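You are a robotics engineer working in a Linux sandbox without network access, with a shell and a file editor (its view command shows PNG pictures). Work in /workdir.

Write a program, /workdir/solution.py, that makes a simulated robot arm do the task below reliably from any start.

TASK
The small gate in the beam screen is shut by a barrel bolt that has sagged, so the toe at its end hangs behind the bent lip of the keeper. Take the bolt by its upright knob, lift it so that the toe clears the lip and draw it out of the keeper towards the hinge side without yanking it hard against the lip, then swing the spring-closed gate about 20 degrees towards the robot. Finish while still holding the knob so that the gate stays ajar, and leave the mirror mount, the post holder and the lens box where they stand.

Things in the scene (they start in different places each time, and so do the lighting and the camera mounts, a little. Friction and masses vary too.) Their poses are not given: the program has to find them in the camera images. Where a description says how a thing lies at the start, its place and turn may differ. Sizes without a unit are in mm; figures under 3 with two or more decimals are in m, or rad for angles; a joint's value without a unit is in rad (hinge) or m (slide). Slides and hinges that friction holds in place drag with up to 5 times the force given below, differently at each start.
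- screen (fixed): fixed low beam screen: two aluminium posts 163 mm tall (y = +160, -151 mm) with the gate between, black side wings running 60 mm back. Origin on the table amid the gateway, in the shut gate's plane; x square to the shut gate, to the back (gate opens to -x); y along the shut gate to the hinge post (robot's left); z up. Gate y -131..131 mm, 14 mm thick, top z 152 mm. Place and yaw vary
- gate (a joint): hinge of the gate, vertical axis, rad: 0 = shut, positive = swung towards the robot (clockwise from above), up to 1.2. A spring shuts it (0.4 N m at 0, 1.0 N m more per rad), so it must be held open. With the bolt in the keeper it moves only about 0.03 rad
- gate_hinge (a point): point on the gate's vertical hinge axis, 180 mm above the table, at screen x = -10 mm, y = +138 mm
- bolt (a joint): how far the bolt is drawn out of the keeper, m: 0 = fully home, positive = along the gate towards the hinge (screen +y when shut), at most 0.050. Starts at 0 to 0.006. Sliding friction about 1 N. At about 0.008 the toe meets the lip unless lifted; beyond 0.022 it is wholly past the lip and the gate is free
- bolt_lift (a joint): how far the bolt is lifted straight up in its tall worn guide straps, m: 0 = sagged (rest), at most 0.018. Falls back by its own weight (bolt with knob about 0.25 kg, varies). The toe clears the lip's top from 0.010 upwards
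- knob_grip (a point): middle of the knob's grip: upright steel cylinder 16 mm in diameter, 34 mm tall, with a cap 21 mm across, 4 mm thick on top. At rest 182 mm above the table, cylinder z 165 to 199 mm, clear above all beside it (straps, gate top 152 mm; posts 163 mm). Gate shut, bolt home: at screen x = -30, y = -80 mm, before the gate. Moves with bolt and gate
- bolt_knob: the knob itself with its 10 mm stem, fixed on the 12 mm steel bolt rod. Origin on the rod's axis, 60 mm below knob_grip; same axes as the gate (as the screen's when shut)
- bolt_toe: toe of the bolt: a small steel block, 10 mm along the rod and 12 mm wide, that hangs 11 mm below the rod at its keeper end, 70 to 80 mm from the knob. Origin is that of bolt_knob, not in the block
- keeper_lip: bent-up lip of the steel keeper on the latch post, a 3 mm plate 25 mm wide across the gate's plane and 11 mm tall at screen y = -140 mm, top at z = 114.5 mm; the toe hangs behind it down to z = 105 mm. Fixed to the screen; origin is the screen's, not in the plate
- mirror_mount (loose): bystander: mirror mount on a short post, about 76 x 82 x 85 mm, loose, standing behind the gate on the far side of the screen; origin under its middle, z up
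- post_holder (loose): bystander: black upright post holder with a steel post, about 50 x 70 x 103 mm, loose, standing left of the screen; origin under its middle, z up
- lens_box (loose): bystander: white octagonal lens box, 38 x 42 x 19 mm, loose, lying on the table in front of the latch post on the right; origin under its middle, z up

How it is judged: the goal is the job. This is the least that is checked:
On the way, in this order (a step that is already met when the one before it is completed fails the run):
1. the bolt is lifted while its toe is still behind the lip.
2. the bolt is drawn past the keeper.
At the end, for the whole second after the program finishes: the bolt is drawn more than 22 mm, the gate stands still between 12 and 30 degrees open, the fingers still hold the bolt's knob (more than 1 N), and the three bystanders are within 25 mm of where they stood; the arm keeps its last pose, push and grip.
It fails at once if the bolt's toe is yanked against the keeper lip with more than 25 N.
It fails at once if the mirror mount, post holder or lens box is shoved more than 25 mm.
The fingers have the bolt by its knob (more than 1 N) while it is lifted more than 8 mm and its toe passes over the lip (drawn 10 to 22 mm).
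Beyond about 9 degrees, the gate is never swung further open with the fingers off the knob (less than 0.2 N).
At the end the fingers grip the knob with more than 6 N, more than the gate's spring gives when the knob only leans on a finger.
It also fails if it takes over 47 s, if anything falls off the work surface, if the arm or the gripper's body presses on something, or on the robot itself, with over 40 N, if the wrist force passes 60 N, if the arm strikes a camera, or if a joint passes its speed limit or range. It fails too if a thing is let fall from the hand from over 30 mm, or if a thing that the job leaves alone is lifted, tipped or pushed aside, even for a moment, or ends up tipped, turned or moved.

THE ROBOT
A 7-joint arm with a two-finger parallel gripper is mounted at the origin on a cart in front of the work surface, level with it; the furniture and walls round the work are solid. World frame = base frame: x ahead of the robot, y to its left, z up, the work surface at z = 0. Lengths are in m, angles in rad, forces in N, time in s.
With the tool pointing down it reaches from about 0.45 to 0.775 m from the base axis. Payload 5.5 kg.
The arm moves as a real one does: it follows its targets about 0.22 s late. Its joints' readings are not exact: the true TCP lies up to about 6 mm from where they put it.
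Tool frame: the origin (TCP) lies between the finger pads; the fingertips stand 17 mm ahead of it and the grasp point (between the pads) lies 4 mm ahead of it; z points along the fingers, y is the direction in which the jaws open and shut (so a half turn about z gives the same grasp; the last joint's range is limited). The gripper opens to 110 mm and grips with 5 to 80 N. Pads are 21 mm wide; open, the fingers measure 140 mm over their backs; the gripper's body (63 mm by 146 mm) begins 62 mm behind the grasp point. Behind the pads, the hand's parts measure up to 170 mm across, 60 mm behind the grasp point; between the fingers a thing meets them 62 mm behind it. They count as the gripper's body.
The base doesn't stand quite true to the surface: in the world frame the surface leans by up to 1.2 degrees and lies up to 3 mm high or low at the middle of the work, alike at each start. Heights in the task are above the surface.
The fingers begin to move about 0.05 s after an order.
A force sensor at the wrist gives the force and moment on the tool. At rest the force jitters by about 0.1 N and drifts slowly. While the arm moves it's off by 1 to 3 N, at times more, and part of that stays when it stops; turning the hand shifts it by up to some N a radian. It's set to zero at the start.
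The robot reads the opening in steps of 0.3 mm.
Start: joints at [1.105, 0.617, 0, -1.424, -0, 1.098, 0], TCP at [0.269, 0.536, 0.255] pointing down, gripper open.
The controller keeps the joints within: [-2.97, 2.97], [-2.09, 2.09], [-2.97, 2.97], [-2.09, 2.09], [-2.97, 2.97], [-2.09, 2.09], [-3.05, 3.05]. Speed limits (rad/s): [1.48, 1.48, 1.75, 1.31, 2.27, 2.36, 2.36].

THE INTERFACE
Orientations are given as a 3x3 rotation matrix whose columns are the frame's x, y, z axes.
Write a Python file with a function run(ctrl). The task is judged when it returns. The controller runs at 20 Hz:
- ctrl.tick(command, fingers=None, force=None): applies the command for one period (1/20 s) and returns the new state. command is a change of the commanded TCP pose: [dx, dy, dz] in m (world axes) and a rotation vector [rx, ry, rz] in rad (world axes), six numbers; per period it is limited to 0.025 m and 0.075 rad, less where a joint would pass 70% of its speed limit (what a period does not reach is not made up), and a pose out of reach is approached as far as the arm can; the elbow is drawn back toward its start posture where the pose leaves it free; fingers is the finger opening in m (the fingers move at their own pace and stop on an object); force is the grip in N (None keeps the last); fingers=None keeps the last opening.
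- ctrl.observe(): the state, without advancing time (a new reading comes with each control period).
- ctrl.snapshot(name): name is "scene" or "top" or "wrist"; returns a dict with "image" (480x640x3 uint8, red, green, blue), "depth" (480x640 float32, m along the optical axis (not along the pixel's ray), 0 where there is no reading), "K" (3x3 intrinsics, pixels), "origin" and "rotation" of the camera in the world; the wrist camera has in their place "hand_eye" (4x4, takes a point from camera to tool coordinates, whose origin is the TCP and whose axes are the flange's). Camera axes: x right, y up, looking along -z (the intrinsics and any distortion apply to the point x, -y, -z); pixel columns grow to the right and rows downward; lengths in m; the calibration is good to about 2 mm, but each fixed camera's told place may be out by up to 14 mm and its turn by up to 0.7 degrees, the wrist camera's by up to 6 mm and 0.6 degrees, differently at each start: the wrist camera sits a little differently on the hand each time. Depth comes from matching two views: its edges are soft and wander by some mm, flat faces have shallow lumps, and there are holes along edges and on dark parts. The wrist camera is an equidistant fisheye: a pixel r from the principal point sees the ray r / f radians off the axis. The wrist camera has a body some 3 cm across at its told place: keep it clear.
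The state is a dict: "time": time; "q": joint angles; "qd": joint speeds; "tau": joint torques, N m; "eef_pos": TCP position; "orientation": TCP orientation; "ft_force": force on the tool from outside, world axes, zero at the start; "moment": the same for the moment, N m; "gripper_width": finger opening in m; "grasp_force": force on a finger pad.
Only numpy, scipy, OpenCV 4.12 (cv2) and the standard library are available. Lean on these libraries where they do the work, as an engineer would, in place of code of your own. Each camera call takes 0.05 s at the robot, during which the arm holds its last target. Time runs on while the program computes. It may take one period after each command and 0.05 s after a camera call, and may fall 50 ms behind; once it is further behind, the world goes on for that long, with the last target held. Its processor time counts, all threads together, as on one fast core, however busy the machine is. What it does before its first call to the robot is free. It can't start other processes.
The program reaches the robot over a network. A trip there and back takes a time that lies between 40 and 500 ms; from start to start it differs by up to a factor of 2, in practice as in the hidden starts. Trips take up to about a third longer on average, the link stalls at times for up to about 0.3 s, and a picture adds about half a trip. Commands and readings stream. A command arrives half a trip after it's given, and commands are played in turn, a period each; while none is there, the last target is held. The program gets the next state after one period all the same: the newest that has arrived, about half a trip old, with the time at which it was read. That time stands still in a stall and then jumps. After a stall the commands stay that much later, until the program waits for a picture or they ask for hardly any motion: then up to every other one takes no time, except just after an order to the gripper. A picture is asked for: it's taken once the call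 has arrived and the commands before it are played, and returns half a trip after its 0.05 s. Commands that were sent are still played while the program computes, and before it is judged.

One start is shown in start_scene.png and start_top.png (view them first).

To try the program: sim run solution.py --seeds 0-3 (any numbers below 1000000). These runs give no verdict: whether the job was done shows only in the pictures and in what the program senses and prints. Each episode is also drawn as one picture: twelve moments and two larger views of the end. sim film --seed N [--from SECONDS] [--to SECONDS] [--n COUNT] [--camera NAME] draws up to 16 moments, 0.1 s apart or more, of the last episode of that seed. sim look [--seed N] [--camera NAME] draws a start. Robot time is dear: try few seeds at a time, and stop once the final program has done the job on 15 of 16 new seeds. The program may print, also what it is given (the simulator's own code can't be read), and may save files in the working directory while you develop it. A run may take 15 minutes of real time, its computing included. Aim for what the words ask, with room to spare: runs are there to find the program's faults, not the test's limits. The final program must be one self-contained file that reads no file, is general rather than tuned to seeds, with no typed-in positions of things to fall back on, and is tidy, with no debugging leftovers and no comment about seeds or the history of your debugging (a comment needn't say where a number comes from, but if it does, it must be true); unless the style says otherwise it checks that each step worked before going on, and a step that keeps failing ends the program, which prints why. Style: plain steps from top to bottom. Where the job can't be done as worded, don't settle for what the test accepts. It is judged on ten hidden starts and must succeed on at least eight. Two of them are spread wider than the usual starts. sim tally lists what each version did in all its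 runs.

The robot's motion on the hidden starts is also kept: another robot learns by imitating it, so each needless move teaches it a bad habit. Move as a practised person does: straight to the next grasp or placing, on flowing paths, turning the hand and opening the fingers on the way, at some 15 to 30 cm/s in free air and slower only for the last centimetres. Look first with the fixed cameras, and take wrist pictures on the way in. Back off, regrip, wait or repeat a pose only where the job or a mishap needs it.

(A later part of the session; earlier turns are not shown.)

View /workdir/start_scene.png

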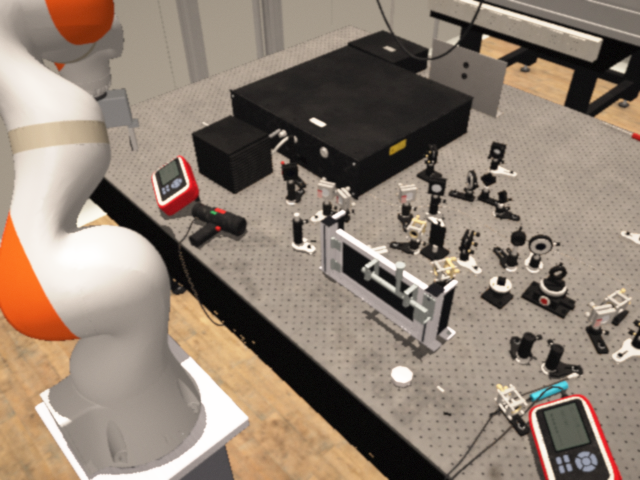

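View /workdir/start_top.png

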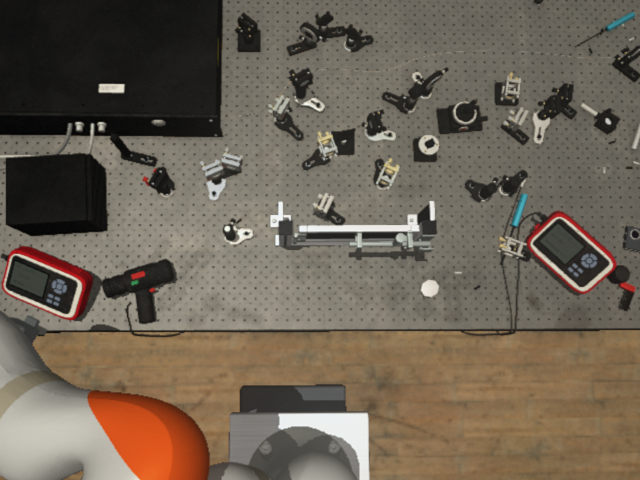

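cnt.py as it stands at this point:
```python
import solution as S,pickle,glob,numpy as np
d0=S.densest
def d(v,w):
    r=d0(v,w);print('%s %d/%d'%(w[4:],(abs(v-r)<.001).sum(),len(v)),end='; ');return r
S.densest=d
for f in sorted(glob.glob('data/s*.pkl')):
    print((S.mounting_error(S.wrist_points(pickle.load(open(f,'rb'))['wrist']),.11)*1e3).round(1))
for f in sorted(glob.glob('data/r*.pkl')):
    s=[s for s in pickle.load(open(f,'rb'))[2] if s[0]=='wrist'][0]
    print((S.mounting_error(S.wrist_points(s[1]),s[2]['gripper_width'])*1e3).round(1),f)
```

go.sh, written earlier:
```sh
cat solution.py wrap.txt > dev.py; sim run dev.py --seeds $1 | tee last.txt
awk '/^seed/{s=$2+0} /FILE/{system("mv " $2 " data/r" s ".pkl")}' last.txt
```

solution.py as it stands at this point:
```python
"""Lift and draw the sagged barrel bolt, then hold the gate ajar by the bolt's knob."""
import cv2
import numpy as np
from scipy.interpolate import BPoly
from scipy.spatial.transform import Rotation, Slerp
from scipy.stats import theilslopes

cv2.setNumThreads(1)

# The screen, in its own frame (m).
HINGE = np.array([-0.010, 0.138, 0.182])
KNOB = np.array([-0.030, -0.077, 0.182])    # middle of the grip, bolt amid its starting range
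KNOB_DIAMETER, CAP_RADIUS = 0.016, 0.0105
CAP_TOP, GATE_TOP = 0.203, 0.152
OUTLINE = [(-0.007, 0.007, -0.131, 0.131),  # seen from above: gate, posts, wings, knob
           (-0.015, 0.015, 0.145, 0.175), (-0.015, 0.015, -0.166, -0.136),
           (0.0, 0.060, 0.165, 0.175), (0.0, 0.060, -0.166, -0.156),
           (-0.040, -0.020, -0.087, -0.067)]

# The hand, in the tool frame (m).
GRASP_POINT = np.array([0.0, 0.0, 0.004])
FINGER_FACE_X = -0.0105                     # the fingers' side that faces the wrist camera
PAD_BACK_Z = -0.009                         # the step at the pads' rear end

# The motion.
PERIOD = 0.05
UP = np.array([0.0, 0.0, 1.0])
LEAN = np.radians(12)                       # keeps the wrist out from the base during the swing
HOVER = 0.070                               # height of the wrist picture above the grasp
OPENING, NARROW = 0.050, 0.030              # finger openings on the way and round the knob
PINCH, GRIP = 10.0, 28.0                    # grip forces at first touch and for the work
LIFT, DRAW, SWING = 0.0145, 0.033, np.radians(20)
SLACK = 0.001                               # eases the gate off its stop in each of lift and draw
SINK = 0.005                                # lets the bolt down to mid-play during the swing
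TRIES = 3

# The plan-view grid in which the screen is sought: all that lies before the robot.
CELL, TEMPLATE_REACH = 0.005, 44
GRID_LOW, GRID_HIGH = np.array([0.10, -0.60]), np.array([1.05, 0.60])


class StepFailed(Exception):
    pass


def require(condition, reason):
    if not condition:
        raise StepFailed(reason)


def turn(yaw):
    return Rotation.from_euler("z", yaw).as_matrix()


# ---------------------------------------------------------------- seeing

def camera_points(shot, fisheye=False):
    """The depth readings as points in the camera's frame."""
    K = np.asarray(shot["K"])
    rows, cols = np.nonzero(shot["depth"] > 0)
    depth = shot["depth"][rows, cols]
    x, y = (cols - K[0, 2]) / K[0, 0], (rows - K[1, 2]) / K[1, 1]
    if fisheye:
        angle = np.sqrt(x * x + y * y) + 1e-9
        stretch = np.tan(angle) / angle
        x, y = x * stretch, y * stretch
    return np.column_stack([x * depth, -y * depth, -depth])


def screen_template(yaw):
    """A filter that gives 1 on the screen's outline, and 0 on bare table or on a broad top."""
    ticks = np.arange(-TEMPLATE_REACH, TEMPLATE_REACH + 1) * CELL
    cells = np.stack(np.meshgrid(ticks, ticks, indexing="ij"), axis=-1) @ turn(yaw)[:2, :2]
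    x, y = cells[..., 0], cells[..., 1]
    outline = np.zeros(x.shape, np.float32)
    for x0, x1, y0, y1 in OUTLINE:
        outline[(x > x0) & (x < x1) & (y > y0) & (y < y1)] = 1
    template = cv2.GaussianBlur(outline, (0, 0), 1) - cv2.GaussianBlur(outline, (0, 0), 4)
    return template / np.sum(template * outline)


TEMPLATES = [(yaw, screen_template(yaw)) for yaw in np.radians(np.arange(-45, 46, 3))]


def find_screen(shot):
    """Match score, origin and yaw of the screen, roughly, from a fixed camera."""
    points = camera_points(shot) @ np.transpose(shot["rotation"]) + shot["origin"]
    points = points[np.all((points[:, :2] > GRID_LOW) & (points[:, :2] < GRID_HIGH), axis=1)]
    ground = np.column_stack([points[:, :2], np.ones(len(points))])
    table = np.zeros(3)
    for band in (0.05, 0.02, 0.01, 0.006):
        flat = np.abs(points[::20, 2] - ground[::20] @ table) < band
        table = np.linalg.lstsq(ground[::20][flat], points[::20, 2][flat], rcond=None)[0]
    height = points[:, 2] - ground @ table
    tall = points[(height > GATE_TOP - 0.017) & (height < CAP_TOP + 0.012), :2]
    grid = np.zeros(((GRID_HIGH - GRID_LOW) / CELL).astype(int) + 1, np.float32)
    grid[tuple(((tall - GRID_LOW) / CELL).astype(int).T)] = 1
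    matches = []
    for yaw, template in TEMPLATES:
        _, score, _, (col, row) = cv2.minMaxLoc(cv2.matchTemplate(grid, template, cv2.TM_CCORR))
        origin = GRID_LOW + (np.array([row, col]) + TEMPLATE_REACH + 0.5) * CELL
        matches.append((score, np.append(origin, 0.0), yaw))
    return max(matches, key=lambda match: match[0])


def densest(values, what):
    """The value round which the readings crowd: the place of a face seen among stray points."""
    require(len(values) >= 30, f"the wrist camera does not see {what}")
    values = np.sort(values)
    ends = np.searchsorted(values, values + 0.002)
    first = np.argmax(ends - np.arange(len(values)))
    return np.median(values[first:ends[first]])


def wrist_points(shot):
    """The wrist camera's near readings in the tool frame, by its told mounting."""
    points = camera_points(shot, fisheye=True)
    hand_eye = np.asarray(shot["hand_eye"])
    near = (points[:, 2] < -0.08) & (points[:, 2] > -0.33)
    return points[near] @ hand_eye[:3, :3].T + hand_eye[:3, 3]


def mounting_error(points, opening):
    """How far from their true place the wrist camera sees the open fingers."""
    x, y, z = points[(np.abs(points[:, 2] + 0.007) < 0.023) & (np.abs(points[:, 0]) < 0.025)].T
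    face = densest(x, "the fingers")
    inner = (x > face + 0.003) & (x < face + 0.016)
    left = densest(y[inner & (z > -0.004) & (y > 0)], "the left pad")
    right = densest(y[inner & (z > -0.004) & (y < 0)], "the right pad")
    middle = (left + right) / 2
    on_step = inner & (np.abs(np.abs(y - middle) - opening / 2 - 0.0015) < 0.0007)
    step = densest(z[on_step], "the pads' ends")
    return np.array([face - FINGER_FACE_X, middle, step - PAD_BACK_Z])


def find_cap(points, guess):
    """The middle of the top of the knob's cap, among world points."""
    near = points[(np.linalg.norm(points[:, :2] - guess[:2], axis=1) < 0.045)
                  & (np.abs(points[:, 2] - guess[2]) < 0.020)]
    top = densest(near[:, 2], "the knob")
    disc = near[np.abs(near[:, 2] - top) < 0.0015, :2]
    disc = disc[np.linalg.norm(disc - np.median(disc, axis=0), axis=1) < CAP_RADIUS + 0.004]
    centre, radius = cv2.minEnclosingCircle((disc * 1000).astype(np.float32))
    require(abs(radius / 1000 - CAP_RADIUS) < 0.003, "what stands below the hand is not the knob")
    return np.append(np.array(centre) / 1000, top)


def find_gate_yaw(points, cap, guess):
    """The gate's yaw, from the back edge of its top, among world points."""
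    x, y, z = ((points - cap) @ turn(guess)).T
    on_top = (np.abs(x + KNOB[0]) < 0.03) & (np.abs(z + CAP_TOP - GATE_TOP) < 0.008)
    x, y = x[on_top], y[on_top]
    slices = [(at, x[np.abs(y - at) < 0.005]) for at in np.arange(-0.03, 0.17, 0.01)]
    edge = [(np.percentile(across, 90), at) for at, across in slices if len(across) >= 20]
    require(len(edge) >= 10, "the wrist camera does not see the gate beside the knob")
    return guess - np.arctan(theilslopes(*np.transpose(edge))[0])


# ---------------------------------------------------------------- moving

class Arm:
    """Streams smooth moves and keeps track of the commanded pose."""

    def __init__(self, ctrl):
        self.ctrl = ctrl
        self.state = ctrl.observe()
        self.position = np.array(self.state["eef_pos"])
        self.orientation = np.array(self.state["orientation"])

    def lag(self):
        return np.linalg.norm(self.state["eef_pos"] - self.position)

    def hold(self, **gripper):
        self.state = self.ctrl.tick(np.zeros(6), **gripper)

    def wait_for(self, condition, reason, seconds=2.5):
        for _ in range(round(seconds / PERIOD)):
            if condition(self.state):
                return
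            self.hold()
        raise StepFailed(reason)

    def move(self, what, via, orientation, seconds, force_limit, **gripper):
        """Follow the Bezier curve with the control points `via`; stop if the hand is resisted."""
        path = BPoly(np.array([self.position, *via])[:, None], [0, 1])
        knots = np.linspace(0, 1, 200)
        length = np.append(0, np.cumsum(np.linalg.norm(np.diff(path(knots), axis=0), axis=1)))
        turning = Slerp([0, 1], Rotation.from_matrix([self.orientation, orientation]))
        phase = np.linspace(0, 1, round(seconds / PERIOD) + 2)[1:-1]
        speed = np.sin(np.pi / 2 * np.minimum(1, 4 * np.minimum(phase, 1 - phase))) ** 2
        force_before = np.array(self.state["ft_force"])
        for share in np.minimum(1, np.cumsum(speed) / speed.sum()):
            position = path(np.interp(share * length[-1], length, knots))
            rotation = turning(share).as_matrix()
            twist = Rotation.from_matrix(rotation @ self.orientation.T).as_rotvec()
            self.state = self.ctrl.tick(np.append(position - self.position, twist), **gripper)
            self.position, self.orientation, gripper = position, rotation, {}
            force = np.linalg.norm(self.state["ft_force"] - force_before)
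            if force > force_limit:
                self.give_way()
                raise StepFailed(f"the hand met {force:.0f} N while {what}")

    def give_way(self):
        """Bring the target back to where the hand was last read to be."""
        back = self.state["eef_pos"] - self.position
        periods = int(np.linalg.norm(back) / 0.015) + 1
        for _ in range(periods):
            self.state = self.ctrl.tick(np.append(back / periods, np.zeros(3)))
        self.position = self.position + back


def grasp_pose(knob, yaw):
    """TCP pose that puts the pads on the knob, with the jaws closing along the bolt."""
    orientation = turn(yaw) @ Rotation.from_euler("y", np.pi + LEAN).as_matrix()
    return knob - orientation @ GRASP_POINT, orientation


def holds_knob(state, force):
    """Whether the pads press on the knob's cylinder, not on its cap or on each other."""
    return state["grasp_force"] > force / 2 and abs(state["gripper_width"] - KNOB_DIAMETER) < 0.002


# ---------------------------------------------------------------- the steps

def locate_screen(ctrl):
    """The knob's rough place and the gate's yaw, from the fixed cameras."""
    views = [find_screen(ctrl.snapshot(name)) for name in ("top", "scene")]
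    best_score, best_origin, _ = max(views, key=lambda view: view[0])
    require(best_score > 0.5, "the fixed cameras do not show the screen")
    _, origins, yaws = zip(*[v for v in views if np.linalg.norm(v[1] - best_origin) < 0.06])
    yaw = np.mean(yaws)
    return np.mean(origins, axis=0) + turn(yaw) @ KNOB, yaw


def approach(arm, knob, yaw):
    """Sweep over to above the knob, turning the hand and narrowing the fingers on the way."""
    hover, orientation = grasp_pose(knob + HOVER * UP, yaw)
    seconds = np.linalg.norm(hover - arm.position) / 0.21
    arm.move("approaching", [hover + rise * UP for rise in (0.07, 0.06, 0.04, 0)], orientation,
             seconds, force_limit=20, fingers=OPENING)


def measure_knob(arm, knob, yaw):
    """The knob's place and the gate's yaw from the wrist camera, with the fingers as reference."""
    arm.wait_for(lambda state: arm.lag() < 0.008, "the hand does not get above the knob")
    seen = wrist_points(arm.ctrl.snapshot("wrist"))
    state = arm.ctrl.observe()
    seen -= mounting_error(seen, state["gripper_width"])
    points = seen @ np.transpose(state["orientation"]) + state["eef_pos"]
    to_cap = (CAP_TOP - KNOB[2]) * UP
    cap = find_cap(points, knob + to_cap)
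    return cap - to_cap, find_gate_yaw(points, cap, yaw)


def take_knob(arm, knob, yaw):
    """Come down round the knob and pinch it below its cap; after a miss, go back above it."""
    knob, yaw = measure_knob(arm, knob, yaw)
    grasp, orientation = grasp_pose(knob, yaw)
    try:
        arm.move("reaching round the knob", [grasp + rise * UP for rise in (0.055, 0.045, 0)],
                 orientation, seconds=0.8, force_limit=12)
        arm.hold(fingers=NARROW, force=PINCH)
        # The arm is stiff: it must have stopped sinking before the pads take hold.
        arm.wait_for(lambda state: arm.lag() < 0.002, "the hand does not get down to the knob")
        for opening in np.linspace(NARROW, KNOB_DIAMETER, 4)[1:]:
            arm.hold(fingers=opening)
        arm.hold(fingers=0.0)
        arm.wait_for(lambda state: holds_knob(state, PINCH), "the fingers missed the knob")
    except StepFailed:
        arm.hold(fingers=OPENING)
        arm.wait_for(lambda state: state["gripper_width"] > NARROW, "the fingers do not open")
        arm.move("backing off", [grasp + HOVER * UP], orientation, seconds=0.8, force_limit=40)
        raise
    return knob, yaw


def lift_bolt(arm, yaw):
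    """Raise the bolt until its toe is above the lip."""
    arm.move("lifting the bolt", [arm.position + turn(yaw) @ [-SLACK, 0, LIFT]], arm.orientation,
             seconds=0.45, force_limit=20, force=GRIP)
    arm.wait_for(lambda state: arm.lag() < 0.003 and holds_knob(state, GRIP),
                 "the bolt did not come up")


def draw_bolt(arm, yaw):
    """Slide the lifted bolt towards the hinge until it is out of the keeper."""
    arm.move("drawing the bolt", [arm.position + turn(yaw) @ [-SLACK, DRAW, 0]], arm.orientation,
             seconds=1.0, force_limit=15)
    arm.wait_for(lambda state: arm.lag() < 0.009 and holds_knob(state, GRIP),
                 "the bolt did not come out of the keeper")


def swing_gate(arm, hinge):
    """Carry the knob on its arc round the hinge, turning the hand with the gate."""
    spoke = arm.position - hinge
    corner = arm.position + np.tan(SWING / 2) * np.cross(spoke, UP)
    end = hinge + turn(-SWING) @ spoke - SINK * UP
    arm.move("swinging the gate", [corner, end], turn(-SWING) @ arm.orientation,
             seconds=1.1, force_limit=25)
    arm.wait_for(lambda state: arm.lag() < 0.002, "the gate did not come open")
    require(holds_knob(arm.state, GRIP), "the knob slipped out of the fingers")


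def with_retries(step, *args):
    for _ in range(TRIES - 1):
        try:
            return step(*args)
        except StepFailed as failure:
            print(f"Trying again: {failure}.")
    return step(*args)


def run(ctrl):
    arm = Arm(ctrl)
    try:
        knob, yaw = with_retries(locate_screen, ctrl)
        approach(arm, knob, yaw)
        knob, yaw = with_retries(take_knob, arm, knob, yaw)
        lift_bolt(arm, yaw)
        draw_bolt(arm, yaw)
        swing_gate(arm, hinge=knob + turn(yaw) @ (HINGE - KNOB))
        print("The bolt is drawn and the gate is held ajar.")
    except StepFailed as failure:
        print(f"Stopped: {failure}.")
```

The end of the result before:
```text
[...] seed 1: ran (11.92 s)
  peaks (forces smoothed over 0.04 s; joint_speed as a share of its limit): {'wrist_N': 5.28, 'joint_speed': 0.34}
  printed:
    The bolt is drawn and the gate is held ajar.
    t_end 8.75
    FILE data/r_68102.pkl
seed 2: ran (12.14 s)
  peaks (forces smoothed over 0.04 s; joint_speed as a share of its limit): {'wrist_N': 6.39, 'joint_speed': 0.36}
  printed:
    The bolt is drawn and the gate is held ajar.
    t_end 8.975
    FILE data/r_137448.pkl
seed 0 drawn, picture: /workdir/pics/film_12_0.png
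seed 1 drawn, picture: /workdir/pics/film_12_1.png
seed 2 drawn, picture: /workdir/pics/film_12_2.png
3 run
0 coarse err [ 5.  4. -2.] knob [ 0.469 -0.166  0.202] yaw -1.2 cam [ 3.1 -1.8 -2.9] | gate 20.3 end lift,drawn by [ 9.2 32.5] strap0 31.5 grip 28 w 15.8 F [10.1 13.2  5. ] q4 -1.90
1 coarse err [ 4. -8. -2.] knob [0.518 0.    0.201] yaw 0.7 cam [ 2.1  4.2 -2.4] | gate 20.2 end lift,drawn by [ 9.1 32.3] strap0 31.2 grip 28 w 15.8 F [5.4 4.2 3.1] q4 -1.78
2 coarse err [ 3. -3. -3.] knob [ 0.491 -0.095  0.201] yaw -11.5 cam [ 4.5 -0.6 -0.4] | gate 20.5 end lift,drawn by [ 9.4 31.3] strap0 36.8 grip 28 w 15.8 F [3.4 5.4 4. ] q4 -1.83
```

```bash
cd /workdir; python - <<'E'
import pickle,numpy as np
np.set_printoptions(suppress=True,precision=1,linewidth=200)
for sd in range(4):
    s0,log,sh=pickle.load(open(f'data/r{sd}.pkl','rb'));F=np.array([s['ft_force'] for _,_,s in log]);n=np.linalg.norm(F,axis=1)
    print(sd,n)
    if sd==0:
        i=n.argmax()
        for c,k,s in log[max(0,i-4):i+5]:print(s['time'],s['eef_pos']*1e3,s['ft_force'],s['tau'])
E
python cnt.py | tail -4
```

```text
0 [ 0.3  0.2  0.2  0.1  0.2  0.1  0.3  0.5  0.6  0.8  1.5  1.2  0.3  1.2  1.3  1.9  2.8  2.   1.3  1.7  1.1  2.2  2.1  2.3  1.8  1.5  2.2  3.2  2.6  2.5  3.2  1.4  1.3  2.3  4.2  3.2  2.7  4.6  2.6
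  3.3  3.4  4.8  4.8  5.2  6.3  4.   5.5  6.8  5.5  6.3  4.9  6.4  5.4  7.   6.6  9.   6.6  5.8  6.8  7.5  9.3  7.5  7.7  7.6  9.8 10.5  9.5  9.6  8.9  7.7  9.2  9.3  8.8  8.2  8.2  8.   8.1  7.9
  8.2  8.1  8.5  8.6  8.2  8.8  8.3  7.5  8.3  9.1  8.8  9.   8.   7.5  7.9  8.3  7.8  7.8  8.1  8.   8.3  8.   8.3  8.   8.2  8.1  8.   8.   8.1  7.9  7.7  7.6  7.7  9.4  9.8  9.5  9.9 10.1 10.7
 10.6  9.9  9.6 10.1  9.2  9.5  9.6  9.8  9.8 10.2 12.5 12.8 13.1 13.1 12.4 12.4 12.5 13.  12.9 12.9 12.5 12.5 13.2 13.2 12.3 12.7 12.8 12.8 13.  12.9 13.  13.5 13.5 13.6 14.1 13.4 13.6 14.5 14.8
 15.8 15.  14.9 15.  14.9 15.4 15.8 15.7 15.4 15.3 15.8 16.3 15.3 15.7 14.7 14.7 14.9 14.9 15.3 15.5 15.5 15.3 15.3 15.3 15.3 15.3 15.2 15.4 15.4 15.4 15.3 15.3 15.2 15.4 15.4 15.3 15.3]
9.0 [ 428.9 -123.2  197.1] [  9.  -12.6  -3. ] [  2.3 -49.7   0.3  18.2   0.2   2.   -0.1]
9.0583 [ 424.9 -121.7  196.7] [  8.1 -12.6  -3.4] [  2.3 -49.1   0.5  18.1   0.3   1.9  -0.1]
9.1083 [ 421.6 -120.3  196.3] [  8.1 -12.5  -3.7] [  2.3 -48.    0.6  18.7   0.1   2.   -0.4]
9.15 [ 419.  -119.1  195.9] [  9.2 -12.4  -3.4] [  2.1 -47.2   0.7  19.2   0.1   1.9  -0.5]
9.2 [ 416.1 -117.9  195.5] [  8.6 -13.2  -4.3] [  2.2 -46.2   0.9  19.8   0.2   2.   -0.5]
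9.25 [ 413.7 -116.8  195.2] [  8.4 -12.3  -3.7] [  1.7 -45.7   0.9  20.1  -0.1   2.   -0.6]
9.3083 [ 411.7 -115.8  194.9] [  8.6 -12.5  -4.2] [  1.8 -45.6   0.3  19.8  -0.1   2.1  -0.5]
9.3583 [ 410.5 -115.2  194.7] [  9.4 -10.6  -3.9] [  1.3 -45.8  -0.1  19.1  -0.3   2.   -0.4]
9.4083 [ 409.7 -114.8  194.6] [  9.3 -11.   -3.2] [  1.3 -45.9  -0.3  18.3  -0.2   2.1  -0.2]
1 [0.3 0.3 0.1 0.2 0.3 0.6 0.3 0.9 1.5 1.  1.3 1.9 2.3 2.7 2.2 1.4 2.5 0.7 0.9 2.2 2.  1.3 3.5 1.4 2.7 2.3 2.9 3.2 1.6 1.1 1.9 2.3 2.9 1.2 1.9 0.9 1.7 2.8 3.1 2.8 2.  3.2 3.9 3.7 3.8 4.6 4.6 2.5 4.4
 5.8 5.4 5.5 4.7 4.  3.9 3.5 4.3 5.6 3.8 4.5 4.2 4.4 4.4 4.5 4.7 4.8 4.4 4.6 4.3 4.5 3.6 4.  5.1 4.6 4.4 3.3 3.7 3.5 4.  4.1 4.3 4.2 4.5 4.7 4.7 4.6 4.3 4.3 4.3 4.5 4.3 4.4 4.7 4.6 4.7 4.6 4.7 4.3
 5.  4.7 4.5 4.  4.1 4.1 3.6 2.6 3.2 3.3 3.5 3.5 3.3 3.6 3.3 3.3 4.4 4.3 4.3 4.6 5.2 4.  4.5 4.1 4.5 4.2 4.2 4.2 3.8 3.7 4.4 4.2 3.8 4.  3.8 3.2 3.6 3.7 3.3 3.6 3.7 3.9 2.6 3.2 3.4 2.4 3.1 3.  3.6
 3.9 3.8 4.2 3.3 4.2 3.8 4.3 4.1 3.8 3.5 3.3 3.  2.3 2.4 2.6 2.4 2.5 2.5 2.4 2.4 2.1 2.3 2.1 2.2 2.4 2.1 2.6 2.5 2.4 2.4 2.5 2.4 2.3]
2 [0.2 0.2 0.2 0.2 0.2 0.1 0.6 0.2 0.4 1.  1.5 1.  1.4 1.3 1.8 1.5 1.1 2.7 2.4 2.7 1.5 1.9 1.4 1.5 1.6 1.5 1.6 1.4 2.8 1.8 2.6 2.5 2.3 1.5 1.4 1.  1.2 1.1 2.3 2.5 1.3 2.7 1.3 2.8 2.6 2.3 3.6 2.3 2.8
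 2.5 2.4 3.  1.  2.2 3.1 3.2 3.9 4.2 3.7 3.  2.9 2.1 3.  3.4 2.8 2.4 2.2 2.2 2.3 2.  2.1 2.  2.9 3.  3.1 3.3 1.8 3.  2.8 2.2 1.3 1.5 2.1 2.7 3.4 2.9 2.5 2.7 2.4 2.3 2.1 2.2 2.1 2.2 2.2 2.3 2.3 2.2
 2.3 2.5 2.7 2.7 2.7 2.4 3.6 3.3 3.6 3.4 3.  3.4 3.4 3.1 3.1 3.  2.8 3.3 3.4 3.2 3.3 3.9 4.7 4.3 4.3 4.  4.4 4.1 4.3 4.3 4.2 4.2 4.4 4.4 4.3 4.6 4.5 4.3 4.1 4.4 4.6 4.6 4.4 4.5 4.6 4.8 3.8 4.  3.8
 4.4 5.5 4.7 4.7 4.7 5.  6.  6.5 5.4 6.7 6.2 5.2 6.6 5.3 4.8 5.  4.7 5.  4.8 5.  5.2 5.2 5.5 5.2 5.3 4.9 5.  4.8 5.  5.1 4.9 4.9 4.9 4.8 4.9 4.8 4.9 4.7]
3 [0.  0.1 0.1 0.2 0.1 0.3 0.2 0.3 0.5 0.9 0.6 0.6 1.1 0.8 1.1 1.1 1.2 1.5 0.5 1.2 0.9 1.7 0.8 0.4 1.2 2.  1.1 1.8 1.6 1.6 1.6 0.8 2.  2.  1.5 2.4 0.5 1.2 1.4 1.9 2.5 1.5 1.6 0.5 2.3 1.5 1.8 1.5 2.4
 2.3 1.7 2.3 1.5 2.1 2.2 1.1 0.5 0.7 1.1 1.6 0.7 2.  1.9 3.  0.6 2.2 2.9 3.1 1.8 2.3 2.  2.9 2.9 2.9 3.  2.8 2.6 2.7 2.1 2.1 2.  2.  2.3 1.7 1.6 1.5 1.4 1.5 1.4 1.5 1.8 1.7 1.9 1.6 0.9 1.4 1.5 0.4
 0.9 0.9 1.6 1.6 2.4 2.5 1.5 2.  1.9 1.7 1.8 1.6 1.5 1.3 1.2 1.2 1.3 1.2 1.4 1.4 1.1 1.2 1.2 1.1 1.1 1.1 1.  4.2 4.2 4.2 4.3 4.5 4.7 4.3 4.3 3.8 4.1 3.9 3.9 3.9 4.1 4.2 4.3 4.3 4.2 4.5 5.3 4.9 5.5
 5.  5.3 5.5 5.6 5.4 4.8 5.1 5.4 5.  5.1 5.9 5.9 6.  5.3 5.5 5.5 5.2 5.4 5.3 5.3 5.4 5.5 5.8 5.6 5.6 5.3 6.  6.4 5.6 6.2 6.7 6.  7.3 6.2 6.7 5.8 6.5 7.8 7.  6.6 5.9 6.  5.9 6.  6.7 6.4 6.5 6.9 6.4
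 6.4 6.7 6.7 6.6 6.4 6.7 6.8 6.5 6.6 6.4 6.6 6.5 6.7 6.6 6.6 6.3 6.4 6.5 6.5 6.6 6.5 6.5]
fingers 4567/7844; left pad 144/161; right pad 295/310; pads' ends 186/205; [ 3.1 -1.8 -2.9] data/r0.pkl
fingers 4558/8063; left pad 222/241; right pad 207/225; pads' ends 220/237; [ 2.1  4.2 -2.4] data/r1.pkl
fingers 4813/8335; left pad 177/192; right pad 311/323; pads' ends 177/188; [ 4.5 -0.6 -0.4] data/r2.pkl
fingers 4484/8116; left pad 179/198; right pad 247/264; pads' ends 245/261; [-0.5 -0.1 -3.6] data/r3.pkl
```

```bash
cd /workdir; sed -i 's/seconds, force_limit=20, fingers=OPENING/seconds, force_limit=30, fingers=OPENING/; s/\[0.10, -0.60\]), np.array(\[1.05, 0.60\]/[0.10, -0.70]), np.array([1.05, 0.70]/' solution.py; grep -n "force_limit=\|^GRID" solution.py; bash go.sh 100-105 | grep -v "drawn, pic\|FILE\|printed"; python ver.py 100 101 102 103 104 105
```

View /workdir/o.png

```text
39:GRID_LOW, GRID_HIGH = np.array([0.10, -0.70]), np.array([1.05, 0.70])
240:             seconds, force_limit=30, fingers=OPENING)
261:                 orientation, seconds=0.8, force_limit=12)
272:        arm.move("backing off", [grasp + HOVER * UP], orientation, seconds=0.8, force_limit=40)
280:             seconds=0.45, force_limit=20, force=GRIP)
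288:             seconds=1.0, force_limit=15)
299:             seconds=1.1, force_limit=25)
seed 100: ran (13.62 s, 0.13 s of it while the program computed)
  peaks (forces smoothed over 0.04 s; joint_speed as a share of its limit): {'wrist_N': 5.83, 'joint_speed': 0.35}
    The bolt is drawn and the gate is held ajar.
    t_end 10.0667
seed 101: ran (14.27 s, 0.16 s of it while the program computed)
  peaks (forces smoothed over 0.04 s; joint_speed as a share of its limit): {'wrist_N': 6.32, 'joint_speed': 0.36}
    The bolt is drawn and the gate is held ajar.
    t_end 10.5333
seed 102: ran (14.13 s, 0.13 s of it while the program computed)
  peaks (forces smoothed over 0.04 s; joint_speed as a share of its limit): {'wrist_N': 7.19, 'joint_speed': 0.42}
    The bolt is drawn and the gate is held ajar.
    t_end 10.5333
seed 103: ran (14.5 s, 0.12 s of it while the program computed)
  peaks (forces smoothed over 0.04 s; joint_speed as a share of its limit): {'wrist_N': 5.06, 'joint_speed': 0.38}
    The bolt is drawn and the gate is held ajar.
    t_end 10.8083
seed 104: ran (13.73 s, 0.12 s of it while the program computed)
  peaks (forces smoothed over 0.04 s; joint_speed as a share of its limit): {'wrist_N': 5.5, 'joint_speed': 0.35}
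    The bolt is drawn and the gate is held ajar.
    t_end 10.2083
seed 105: ran (13.22 s, 0.1 s of it while the program computed)
  peaks (forces smoothed over 0.04 s; joint_speed as a share of its limit): {'wrist_N': 6.12, 'joint_speed': 0.33}
    The bolt is drawn and the gate is held ajar.
    t_end 9.5083
6 run
100 coarse err [-4. 21. -1.] knob [ 0.491 -0.105  0.202] yaw 2.3 cam [ 3.5  0.7 -2.2] | gate 20.5 end lift,drawn by [ 9.3 31.7] strap0 35.2 grip 28 w 15.8 F [3.8 4.1 3. ] q4 -1.85
101 coarse err [ 1.  2. -1.] knob [ 0.503 -0.139  0.202] yaw -3.0 cam [ 2.4 -0.2 -3. ] | gate 20.4 end lift,drawn by [ 9.4 32.3] strap0 32.6 grip 28 w 15.8 F [10.9  5.1  4. ] q4 -1.83
102 coarse err [-1.  1. -0.] knob [ 0.524 -0.211  0.203] yaw -4.0 cam [-2.4  1.1  4.1] | gate 20.8 end lift,drawn by [ 9.5 31.5] strap0 36.3 grip 27 w 15.8 F [7.8 4.4 3.1] q4 -1.84
103 coarse err [ 2. -6. -0.] knob [ 0.463 -0.22   0.203] yaw -0.3 cam [ 2.3 -2.4 -1.1] | gate 20.1 end lift,drawn by [ 9.2 32.4] strap0 31.6 grip 28 w 15.8 F [2.7 5.6 3.3] q4 -1.92
104 coarse err [ 8.  1. -1.] knob [ 0.52  -0.141  0.202] yaw -2.9 cam [ 2.8  1.8 -2.7] | gate 20.3 end lift,drawn by [ 9.3 31.6] strap0 33.0 grip 28 w 15.8 F [3.7 5.2 3.4] q4 -1.82
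105 coarse err [-2. -6. -2.] knob [ 0.495 -0.019  0.201] yaw -1.9 cam [-1.2 -4.9 -2. ] | gate 20.5 end lift,drawn by [ 9.1 31.9] strap0 33.1 grip 28 w 15.8 F [10.4  9.7  4.3] q4 -1.85
```

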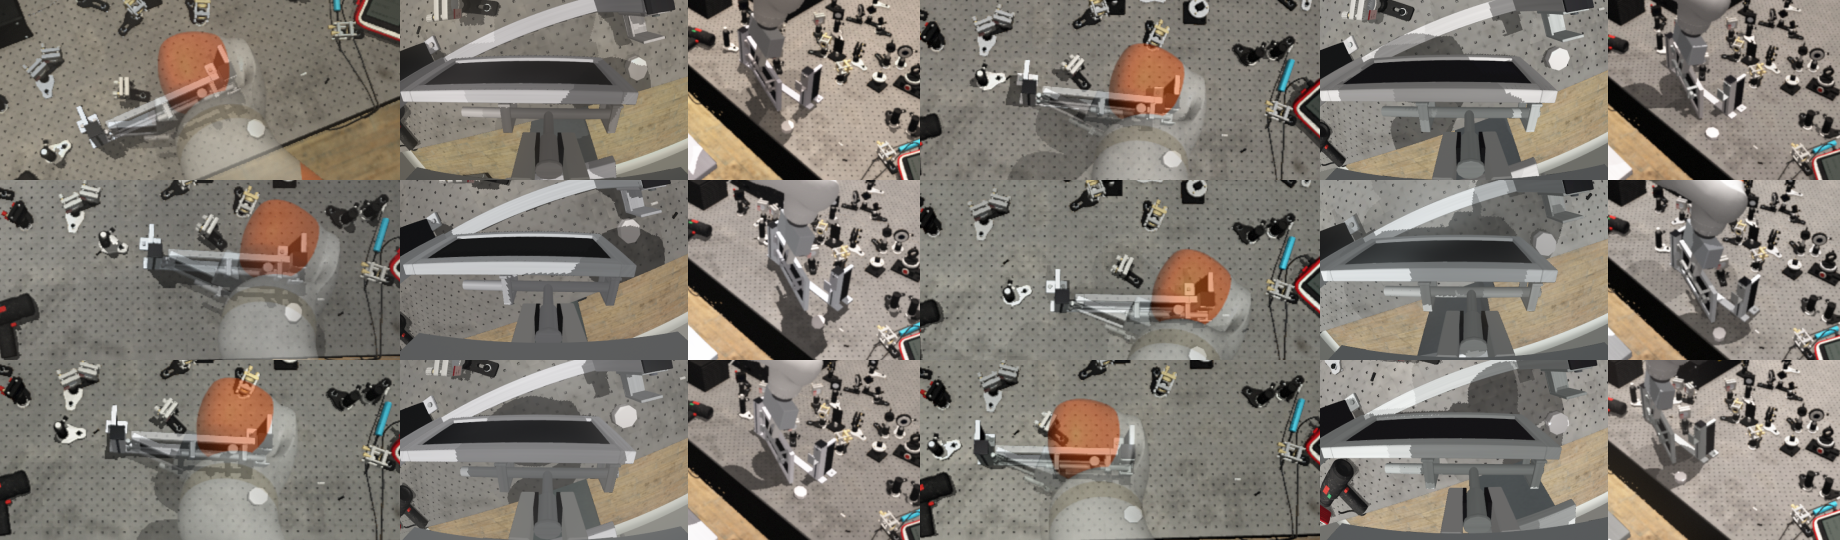

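```bash
cd /workdir; bash go.sh 106-111 | grep -v "drawn, pic\|FILE\|printed"; python ver.py 106 107 108 109 110 111; python - <<'E'
from solution import *
import pickle
for sd in range(100,112):
    sh=pickle.load(open(f'data/r{sd}.pkl','rb'))[2]
    print(sd,[(round(s,2),o[:2].round(3).tolist(),int(np.degrees(y).round())) for s,o,y in (find_screen(x[1]) for x in sh[:2])],np.round(sh[0][1]['origin'],2),np.round(sh[1][1]['origin'],2))
E
python cnt.py | grep r1[01]
```

View /workdir/o.png

```text
seed 106: ran (13.77 s, 0.12 s of it while the program computed)
  peaks (forces smoothed over 0.04 s; joint_speed as a share of its limit): {'wrist_N': 5.98, 'joint_speed': 0.36}
    The bolt is drawn and the gate is held ajar.
    t_end 10.2583
seed 107: ran (13.53 s, 0.12 s of it while the program computed)
  peaks (forces smoothed over 0.04 s; joint_speed as a share of its limit): {'wrist_N': 5.67, 'joint_speed': 0.44}
    The bolt is drawn and the gate is held ajar.
    t_end 10.2583
seed 108: ran (14.24 s, 0.17 s of it while the program computed)
  peaks (forces smoothed over 0.04 s; joint_speed as a share of its limit): {'wrist_N': 5.59, 'joint_speed': 0.35}
    The bolt is drawn and the gate is held ajar.
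    t_end 10.5417
seed 109: ran (13.43 s, 0.16 s of it while the program computed)
  peaks (forces smoothed over 0.04 s; joint_speed as a share of its limit): {'wrist_N': 5.96, 'joint_speed': 0.37}
    The bolt is drawn and the gate is held ajar.
    t_end 9.9833
seed 110: ran (13.8 s, 0.1 s of it while the program computed)
  peaks (forces smoothed over 0.04 s; joint_speed as a share of its limit): {'wrist_N': 7.11, 'joint_speed': 0.37}
    The bolt is drawn and the gate is held ajar.
    t_end 10.3083
seed 111: ran (13.48 s, 0.11 s of it while the program computed)
  peaks (forces smoothed over 0.04 s; joint_speed as a share of its limit): {'wrist_N': 7.11, 'joint_speed': 0.35}
    The bolt is drawn and the gate is held ajar.
    t_end 10.075
6 run
106 coarse err [ 6.  8. -1.] knob [ 0.488 -0.087  0.202] yaw -1.4 cam [-0.6 -0.6 -3. ] | gate 20.5 end lift,drawn by [ 9.1 32.6] strap0 33.9 grip 27 w 15.8 F [8.8 7.2 4.1] q4 -1.86
107 coarse err [ 1. 12. -1.] knob [ 0.554 -0.191  0.202] yaw 9.8 cam [ 0.2 -1.3  1.3] | gate 20.3 end lift,drawn by [ 9.  32.6] strap0 30.9 grip 27 w 15.8 F [3.6 4.2 3.1] q4 -1.80
108 coarse err [ 8. 12. -1.] knob [ 0.51  -0.134  0.202] yaw 12.9 cam [3.9 0.8 1.7] | gate 20.4 end lift,drawn by [ 9.1 31.9] strap0 32.3 grip 27 w 15.8 F [6.4 4.4 3.7] q4 -1.83
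109 coarse err [ 3. 11. -1.] knob [ 0.446 -0.124  0.202] yaw 9.0 cam [-1.7 -5.1 -2.1] | gate 20.6 end lift,drawn by [ 9.2 31.7] strap0 36.1 grip 28 w 15.8 F [7.8 4.1 2.8] q4 -1.98
110 coarse err [13.  7. -1.] knob [ 0.488 -0.229  0.203] yaw 3.0 cam [ 3.2  0.2 -4.1] | gate 20.3 end lift,drawn by [ 9.3 32.1] strap0 33.0 grip 28 w 15.8 F [5.5 7.4 3.8] q4 -1.92
111 coarse err [ 7. 10. -1.] knob [ 0.504 -0.174  0.202] yaw 16.7 cam [ 1.6 -1.  -2.1] | gate 20.4 end lift,drawn by [ 9.  31.8] strap0 32.0 grip 27 w 15.8 F [4.3 7.4 3.7] q4 -1.86
100 [(0.93, [0.513, -0.057], 3), (0.73, [0.528, -0.037], 3)] [0.28 0.07 1.48] [-0.14 -0.71  1.01]
101 [(0.91, [0.538, -0.072], -3), (0.77, [0.532, -0.057], -3)] [0.29 0.09 1.49] [-0.15 -0.71  1.  ]
102 [(0.9, [0.572, -0.137], -3), (0.76, [0.548, -0.137], -6)] [0.32 0.07 1.49] [-0.16 -0.73  0.99]
103 [(0.91, [0.493, -0.122], 0), (0.82, [0.488, -0.152], 0)] [0.3  0.07 1.48] [-0.17 -0.71  0.98]
104 [(0.88, [0.538, -0.067], -3), (0.79, [0.552, -0.067], -3)] [0.29 0.06 1.45] [-0.16 -0.7   0.99]
105 [(0.93, [0.542, 0.073], -3), (0.74, [0.518, 0.053], -3)] [0.3  0.1  1.48] [-0.15 -0.73  0.99]
106 [(0.93, [0.518, -0.027], -3), (0.78, [0.513, -0.012], -3)] [0.28 0.05 1.46] [-0.14 -0.72  1.  ]
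107 [(0.94, [0.568, -0.127], 9), (0.81, [0.572, -0.117], 9)] [0.29 0.05 1.47] [-0.15 -0.71  0.98]
108 [(0.94, [0.522, -0.067], 12), (0.78, [0.508, -0.062], 12)] [0.3  0.06 1.47] [-0.16 -0.7   0.99]
109 [(0.93, [0.458, -0.072], 9), (0.79, [0.462, -0.037], 9)] [0.29 0.08 1.46] [-0.14 -0.71  0.97]
110 [(0.89, [0.488, -0.157], 3), (0.8, [0.513, -0.157], 3)] [0.28 0.07 1.48] [-0.16 -0.72  0.97]
111 [(0.88, [0.508, -0.112], 15), (0.77, [0.503, -0.092], 15)] [0.32 0.06 1.46] [-0.16 -0.7   0.98]
fingers 4590/8144; left pad 207/220; right pad 298/314; pads' ends 234/302; [ 3.5  0.7 -2.2] data/r100.pkl
fingers 4569/7987; left pad 197/216; right pad 251/269; pads' ends 207/223; [ 2.4 -0.2 -3. ] data/r101.pkl
fingers 4572/7753; left pad 290/320; right pad 306/329; pads' ends 191/232; [-2.4  1.1  4.1] data/r102.pkl
fingers 4767/8222; left pad 124/148; right pad 333/355; pads' ends 212/262; [ 2.3 -2.4 -1.1] data/r103.pkl
fingers 4681/8392; left pad 229/253; right pad 265/284; pads' ends 244/275; [ 2.8  1.8 -2.7] data/r104.pkl
fingers 4432/7985; left pad 144/158; right pad 329/343; pads' ends 234/272; [-1.2 -4.9 -2. ] data/r105.pkl
fingers 4587/8376; left pad 188/196; right pad 319/338; pads' ends 248/277; [-0.6 -0.6 -3. ] data/r106.pkl
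fingers 4729/8132; left pad 152/169; right pad 337/351; pads' ends 213/240; [ 0.2 -1.3  1.3] data/r107.pkl
fingers 4700/8358; left pad 247/264; right pad 330/345; pads' ends 230/279; [3.9 0.8 1.7] data/r108.pkl
fingers 4449/8100; left pad 155/183; right pad 331/350; pads' ends 229/311; [-1.7 -5.1 -2.1] data/r109.pkl
fingers 4637/7973; left pad 184/198; right pad 227/239; pads' ends 196/211; [ 3.2  0.2 -4.1] data/r110.pkl
fingers 4715/8447; left pad 204/223; right pad 316/333; pads' ends 244/290; [ 1.6 -1.  -2.1] data/r111.pkl
```

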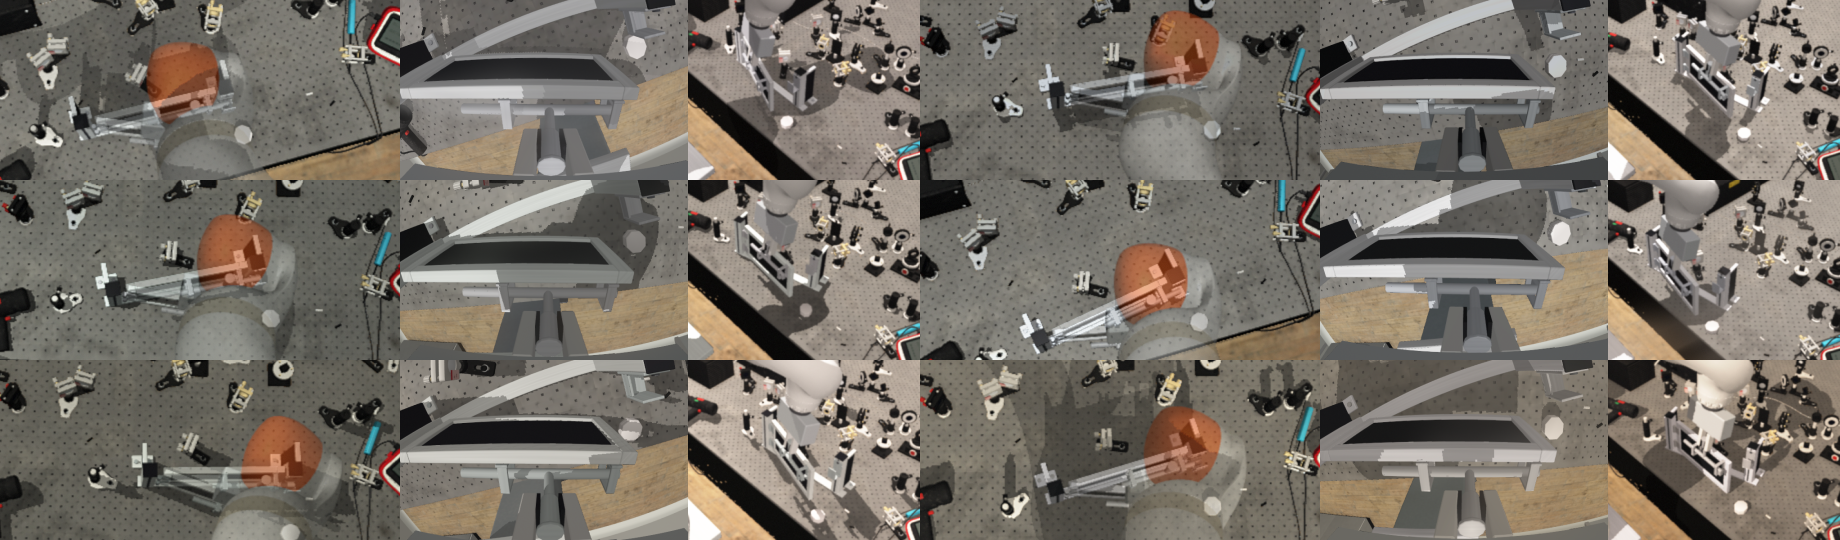

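```bash
cd /workdir; sim run solution.py --seeds 112-115; python - <<'E'
import cv2,glob,numpy as np
I=[cv2.imread(glob.glob(f'pics/film_*_{s}.png')[0])[675:] for s in range(112,116)]
cv2.imwrite('o.png',cv2.resize(np.vstack([np.hstack(I[:2]),np.hstack(I[2:])]),None,fx=.8,fy=.8))
E
sim tally; sed -n 135,225p solution.py
```

View /workdir/o.png

```text
seed 112: ran (10.39 s)
  peaks (forces smoothed over 0.04 s; joint_speed as a share of its limit): {'wrist_N': 5.59, 'joint_speed': 0.36}
  printed:
    The bolt is drawn and the gate is held ajar.
seed 113: ran (12.57 s, 0.06 s of it while the program computed)
  peaks (forces smoothed over 0.04 s; joint_speed as a share of its limit): {'wrist_N': 6.32, 'joint_speed': 0.45}
  printed:
    The bolt is drawn and the gate is held ajar.
seed 114: ran (10.89 s)
  peaks (forces smoothed over 0.04 s; joint_speed as a share of its limit): {'wrist_N': 6.08, 'joint_speed': 0.37}
  printed:
    The bolt is drawn and the gate is held ajar.
seed 115: ran (12.32 s)
  peaks (forces smoothed over 0.04 s; joint_speed as a share of its limit): {'wrist_N': 6.09, 'joint_speed': 0.43}
  printed:
    The bolt is drawn and the gate is held ajar.
seed 112 drawn, picture: /workdir/pics/film_28_112.png
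seed 113 drawn, picture: /workdir/pics/film_28_113.png
seed 114 drawn, picture: /workdir/pics/film_28_114.png
seed 115 drawn, picture: /workdir/pics/film_28_115.png
4 run
version 1, probe.py: 6 runs, on seeds 0-5; peak wrist force 0 N, highest fall 0 mm, largest shift of a thing to be left alone 0 mm
version 2, dev.py: 1 runs, on seeds 3; peak wrist force 1 N, highest fall 0 mm, largest shift of a thing to be left alone 0 mm
version 3, dev.py: 1 runs, on seeds 3; peak wrist force 55 N, highest fall 0 mm, largest shift of a thing to be left alone 0 mm
version 4, dev.py: 1 runs, on seeds 3; peak wrist force 6 N, highest fall 0 mm, largest shift of a thing to be left alone 0 mm
version 5, dev.py: 3 runs, on seeds 0-2; peak wrist force 6 N, highest fall 0 mm, largest shift of a thing to be left alone 0 mm
version 6, dev.py: 12 runs, on seeds 100-111; peak wrist force 7 N, highest fall 0 mm, largest shift of a thing to be left alone 0 mm
version 7, solution.py as it stands: 4 runs, on seeds 112-115; peak wrist force 6 N, highest fall 0 mm, largest shift of a thing to be left alone 0 mm

def find_cap(points, guess):
    """The middle of the top of the knob's cap, among world points."""
    near = points[(np.linalg.norm(points[:, :2] - guess[:2], axis=1) < 0.045)
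                  & (np.abs(points[:, 2] - guess[2]) < 0.020)]
    top = densest(near[:, 2], "the knob")
    disc = near[np.abs(near[:, 2] - top) < 0.0015, :2]
    disc = disc[np.linalg.norm(disc - np.median(disc, axis=0), axis=1) < CAP_RADIUS + 0.004]
    centre, radius = cv2.minEnclosingCircle((disc * 1000).astype(np.float32))
    require(abs(radius / 1000 - CAP_RADIUS) < 0.003, "what stands below the hand is not the knob")
    return np.append(np.array(centre) / 1000, top)


def find_gate_yaw(points, cap, guess):
    """The gate's yaw, from the back edge of its top, among world points."""
    x, y, z = ((points - cap) @ turn(guess)).T
    on_top = (np.abs(x + KNOB[0]) < 0.03) & (np.abs(z + CAP_TOP - GATE_TOP) < 0.008)
    x, y = x[on_top], y[on_top]
    slices = [(at, x[np.abs(y - at) < 0.005]) for at in np.arange(-0.03, 0.17, 0.01)]
    edge = [(np.percentile(across, 90), at) for at, across in slices if len(across) >= 20]
    require(len(edge) >= 10, "the wrist camera does not see the gate beside the knob")
    return guess - np.arctan(theilslopes(*np.transpose(edge))[0])


# ---------------------------------------------------------------- moving

class Arm:
    """Streams smooth moves and keeps track of the commanded pose."""

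    def __init__(self, ctrl):
        self.ctrl = ctrl
        self.state = ctrl.observe()
        self.position = np.array(self.state["eef_pos"])
        self.orientation = np.array(self.state["orientation"])

    def lag(self):
        return np.linalg.norm(self.state["eef_pos"] - self.position)

    def hold(self, **gripper):
        self.state = self.ctrl.tick(np.zeros(6), **gripper)

    def wait_for(self, condition, reason, seconds=2.5):
        for _ in range(round(seconds / PERIOD)):
            if condition(self.state):
                return
            self.hold()
        raise StepFailed(reason)

    def move(self, what, via, orientation, seconds, force_limit, **gripper):
        """Follow the Bezier curve with the control points `via`; stop if the hand is resisted."""
        path = BPoly(np.array([self.position, *via])[:, None], [0, 1])
        knots = np.linspace(0, 1, 200)
        length = np.append(0, np.cumsum(np.linalg.norm(np.diff(path(knots), axis=0), axis=1)))
        turning = Slerp([0, 1], Rotation.from_matrix([self.orientation, orientation]))
        phase = np.linspace(0, 1, round(seconds / PERIOD) + 2)[1:-1]
        speed = np.sin(np.pi / 2 * np.minimum(1, 4 * np.minimum(phase, 1 - phase))) ** 2
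        force_before = np.array(self.state["ft_force"])
        for share in np.minimum(1, np.cumsum(speed) / speed.sum()):
            position = path(np.interp(share * length[-1], length, knots))
            rotation = turning(share).as_matrix()
            twist = Rotation.from_matrix(rotation @ self.orientation.T).as_rotvec()
            self.state = self.ctrl.tick(np.append(position - self.position, twist), **gripper)
            self.position, self.orientation, gripper = position, rotation, {}
            force = np.linalg.norm(self.state["ft_force"] - force_before)
            if force > force_limit:
                self.give_way()
                raise StepFailed(f"the hand met {force:.0f} N while {what}")

    def give_way(self):
        """Bring the target back to where the hand was last read to be."""
        back = self.state["eef_pos"] - self.position
        periods = int(np.linalg.norm(back) / 0.015) + 1
        for _ in range(periods):
            self.state = self.ctrl.tick(np.append(back / periods, np.zeros(3)))
        self.position = self.position + back


def grasp_pose(knob, yaw):
    """TCP pose that puts the pads on the knob, with the jaws closing along the bolt."""
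    orientation = turn(yaw) @ Rotation.from_euler("y", np.pi + LEAN).as_matrix()
    return knob - orientation @ GRASP_POINT, orientation


def holds_knob(state, force):
    """Whether the pads press on the knob's cylinder, not on its cap or on each other."""
    return state["grasp_force"] > force / 2 and abs(state["gripper_width"] - KNOB_DIAMETER) < 0.002


# ---------------------------------------------------------------- the steps

def locate_screen(ctrl):
```

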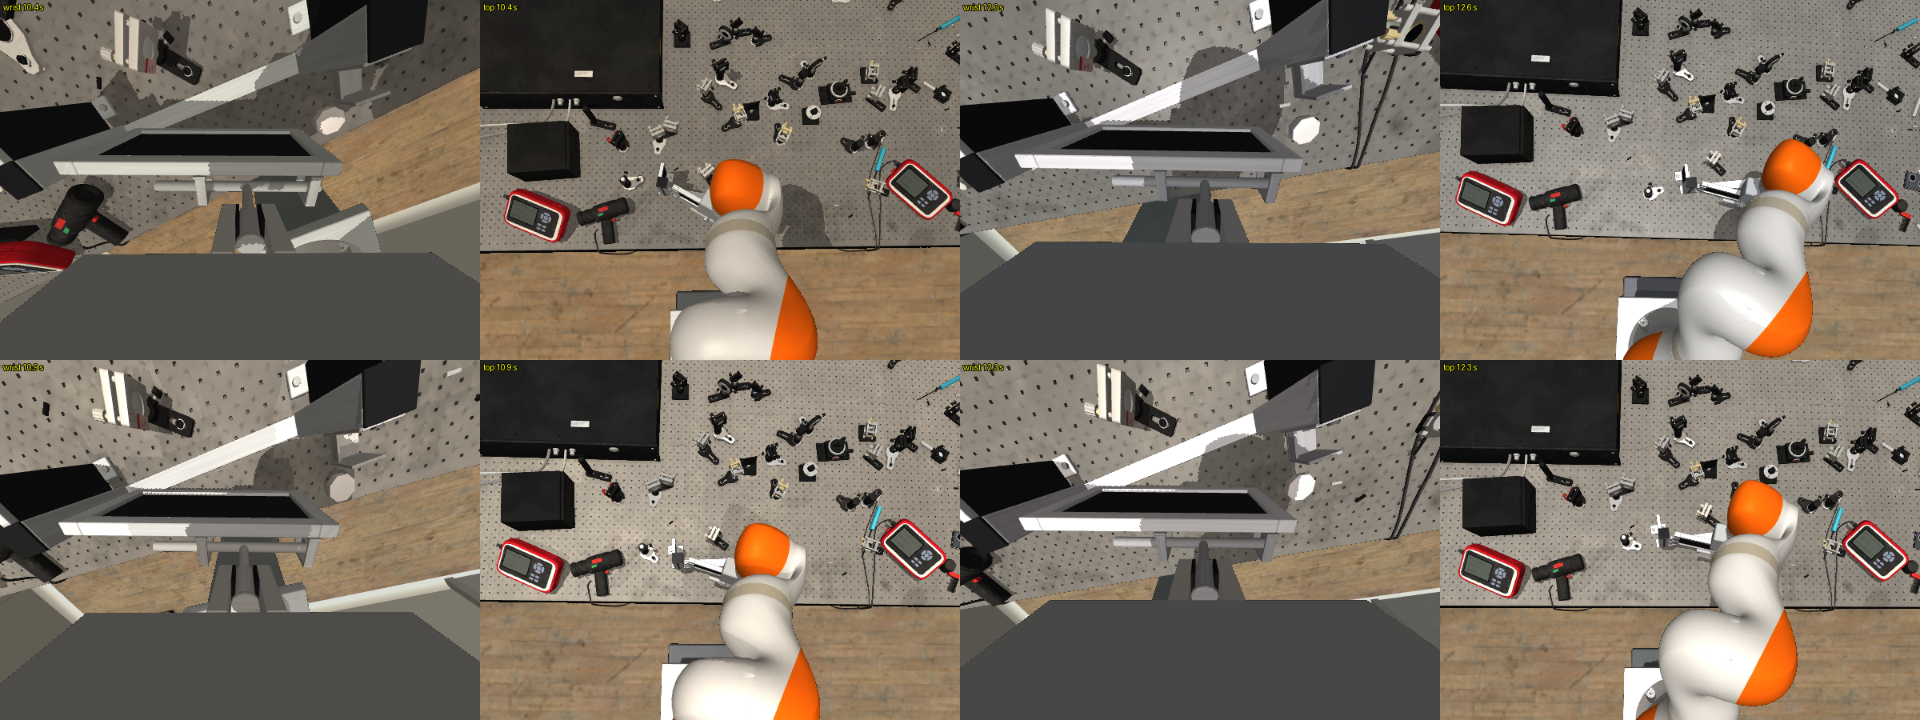

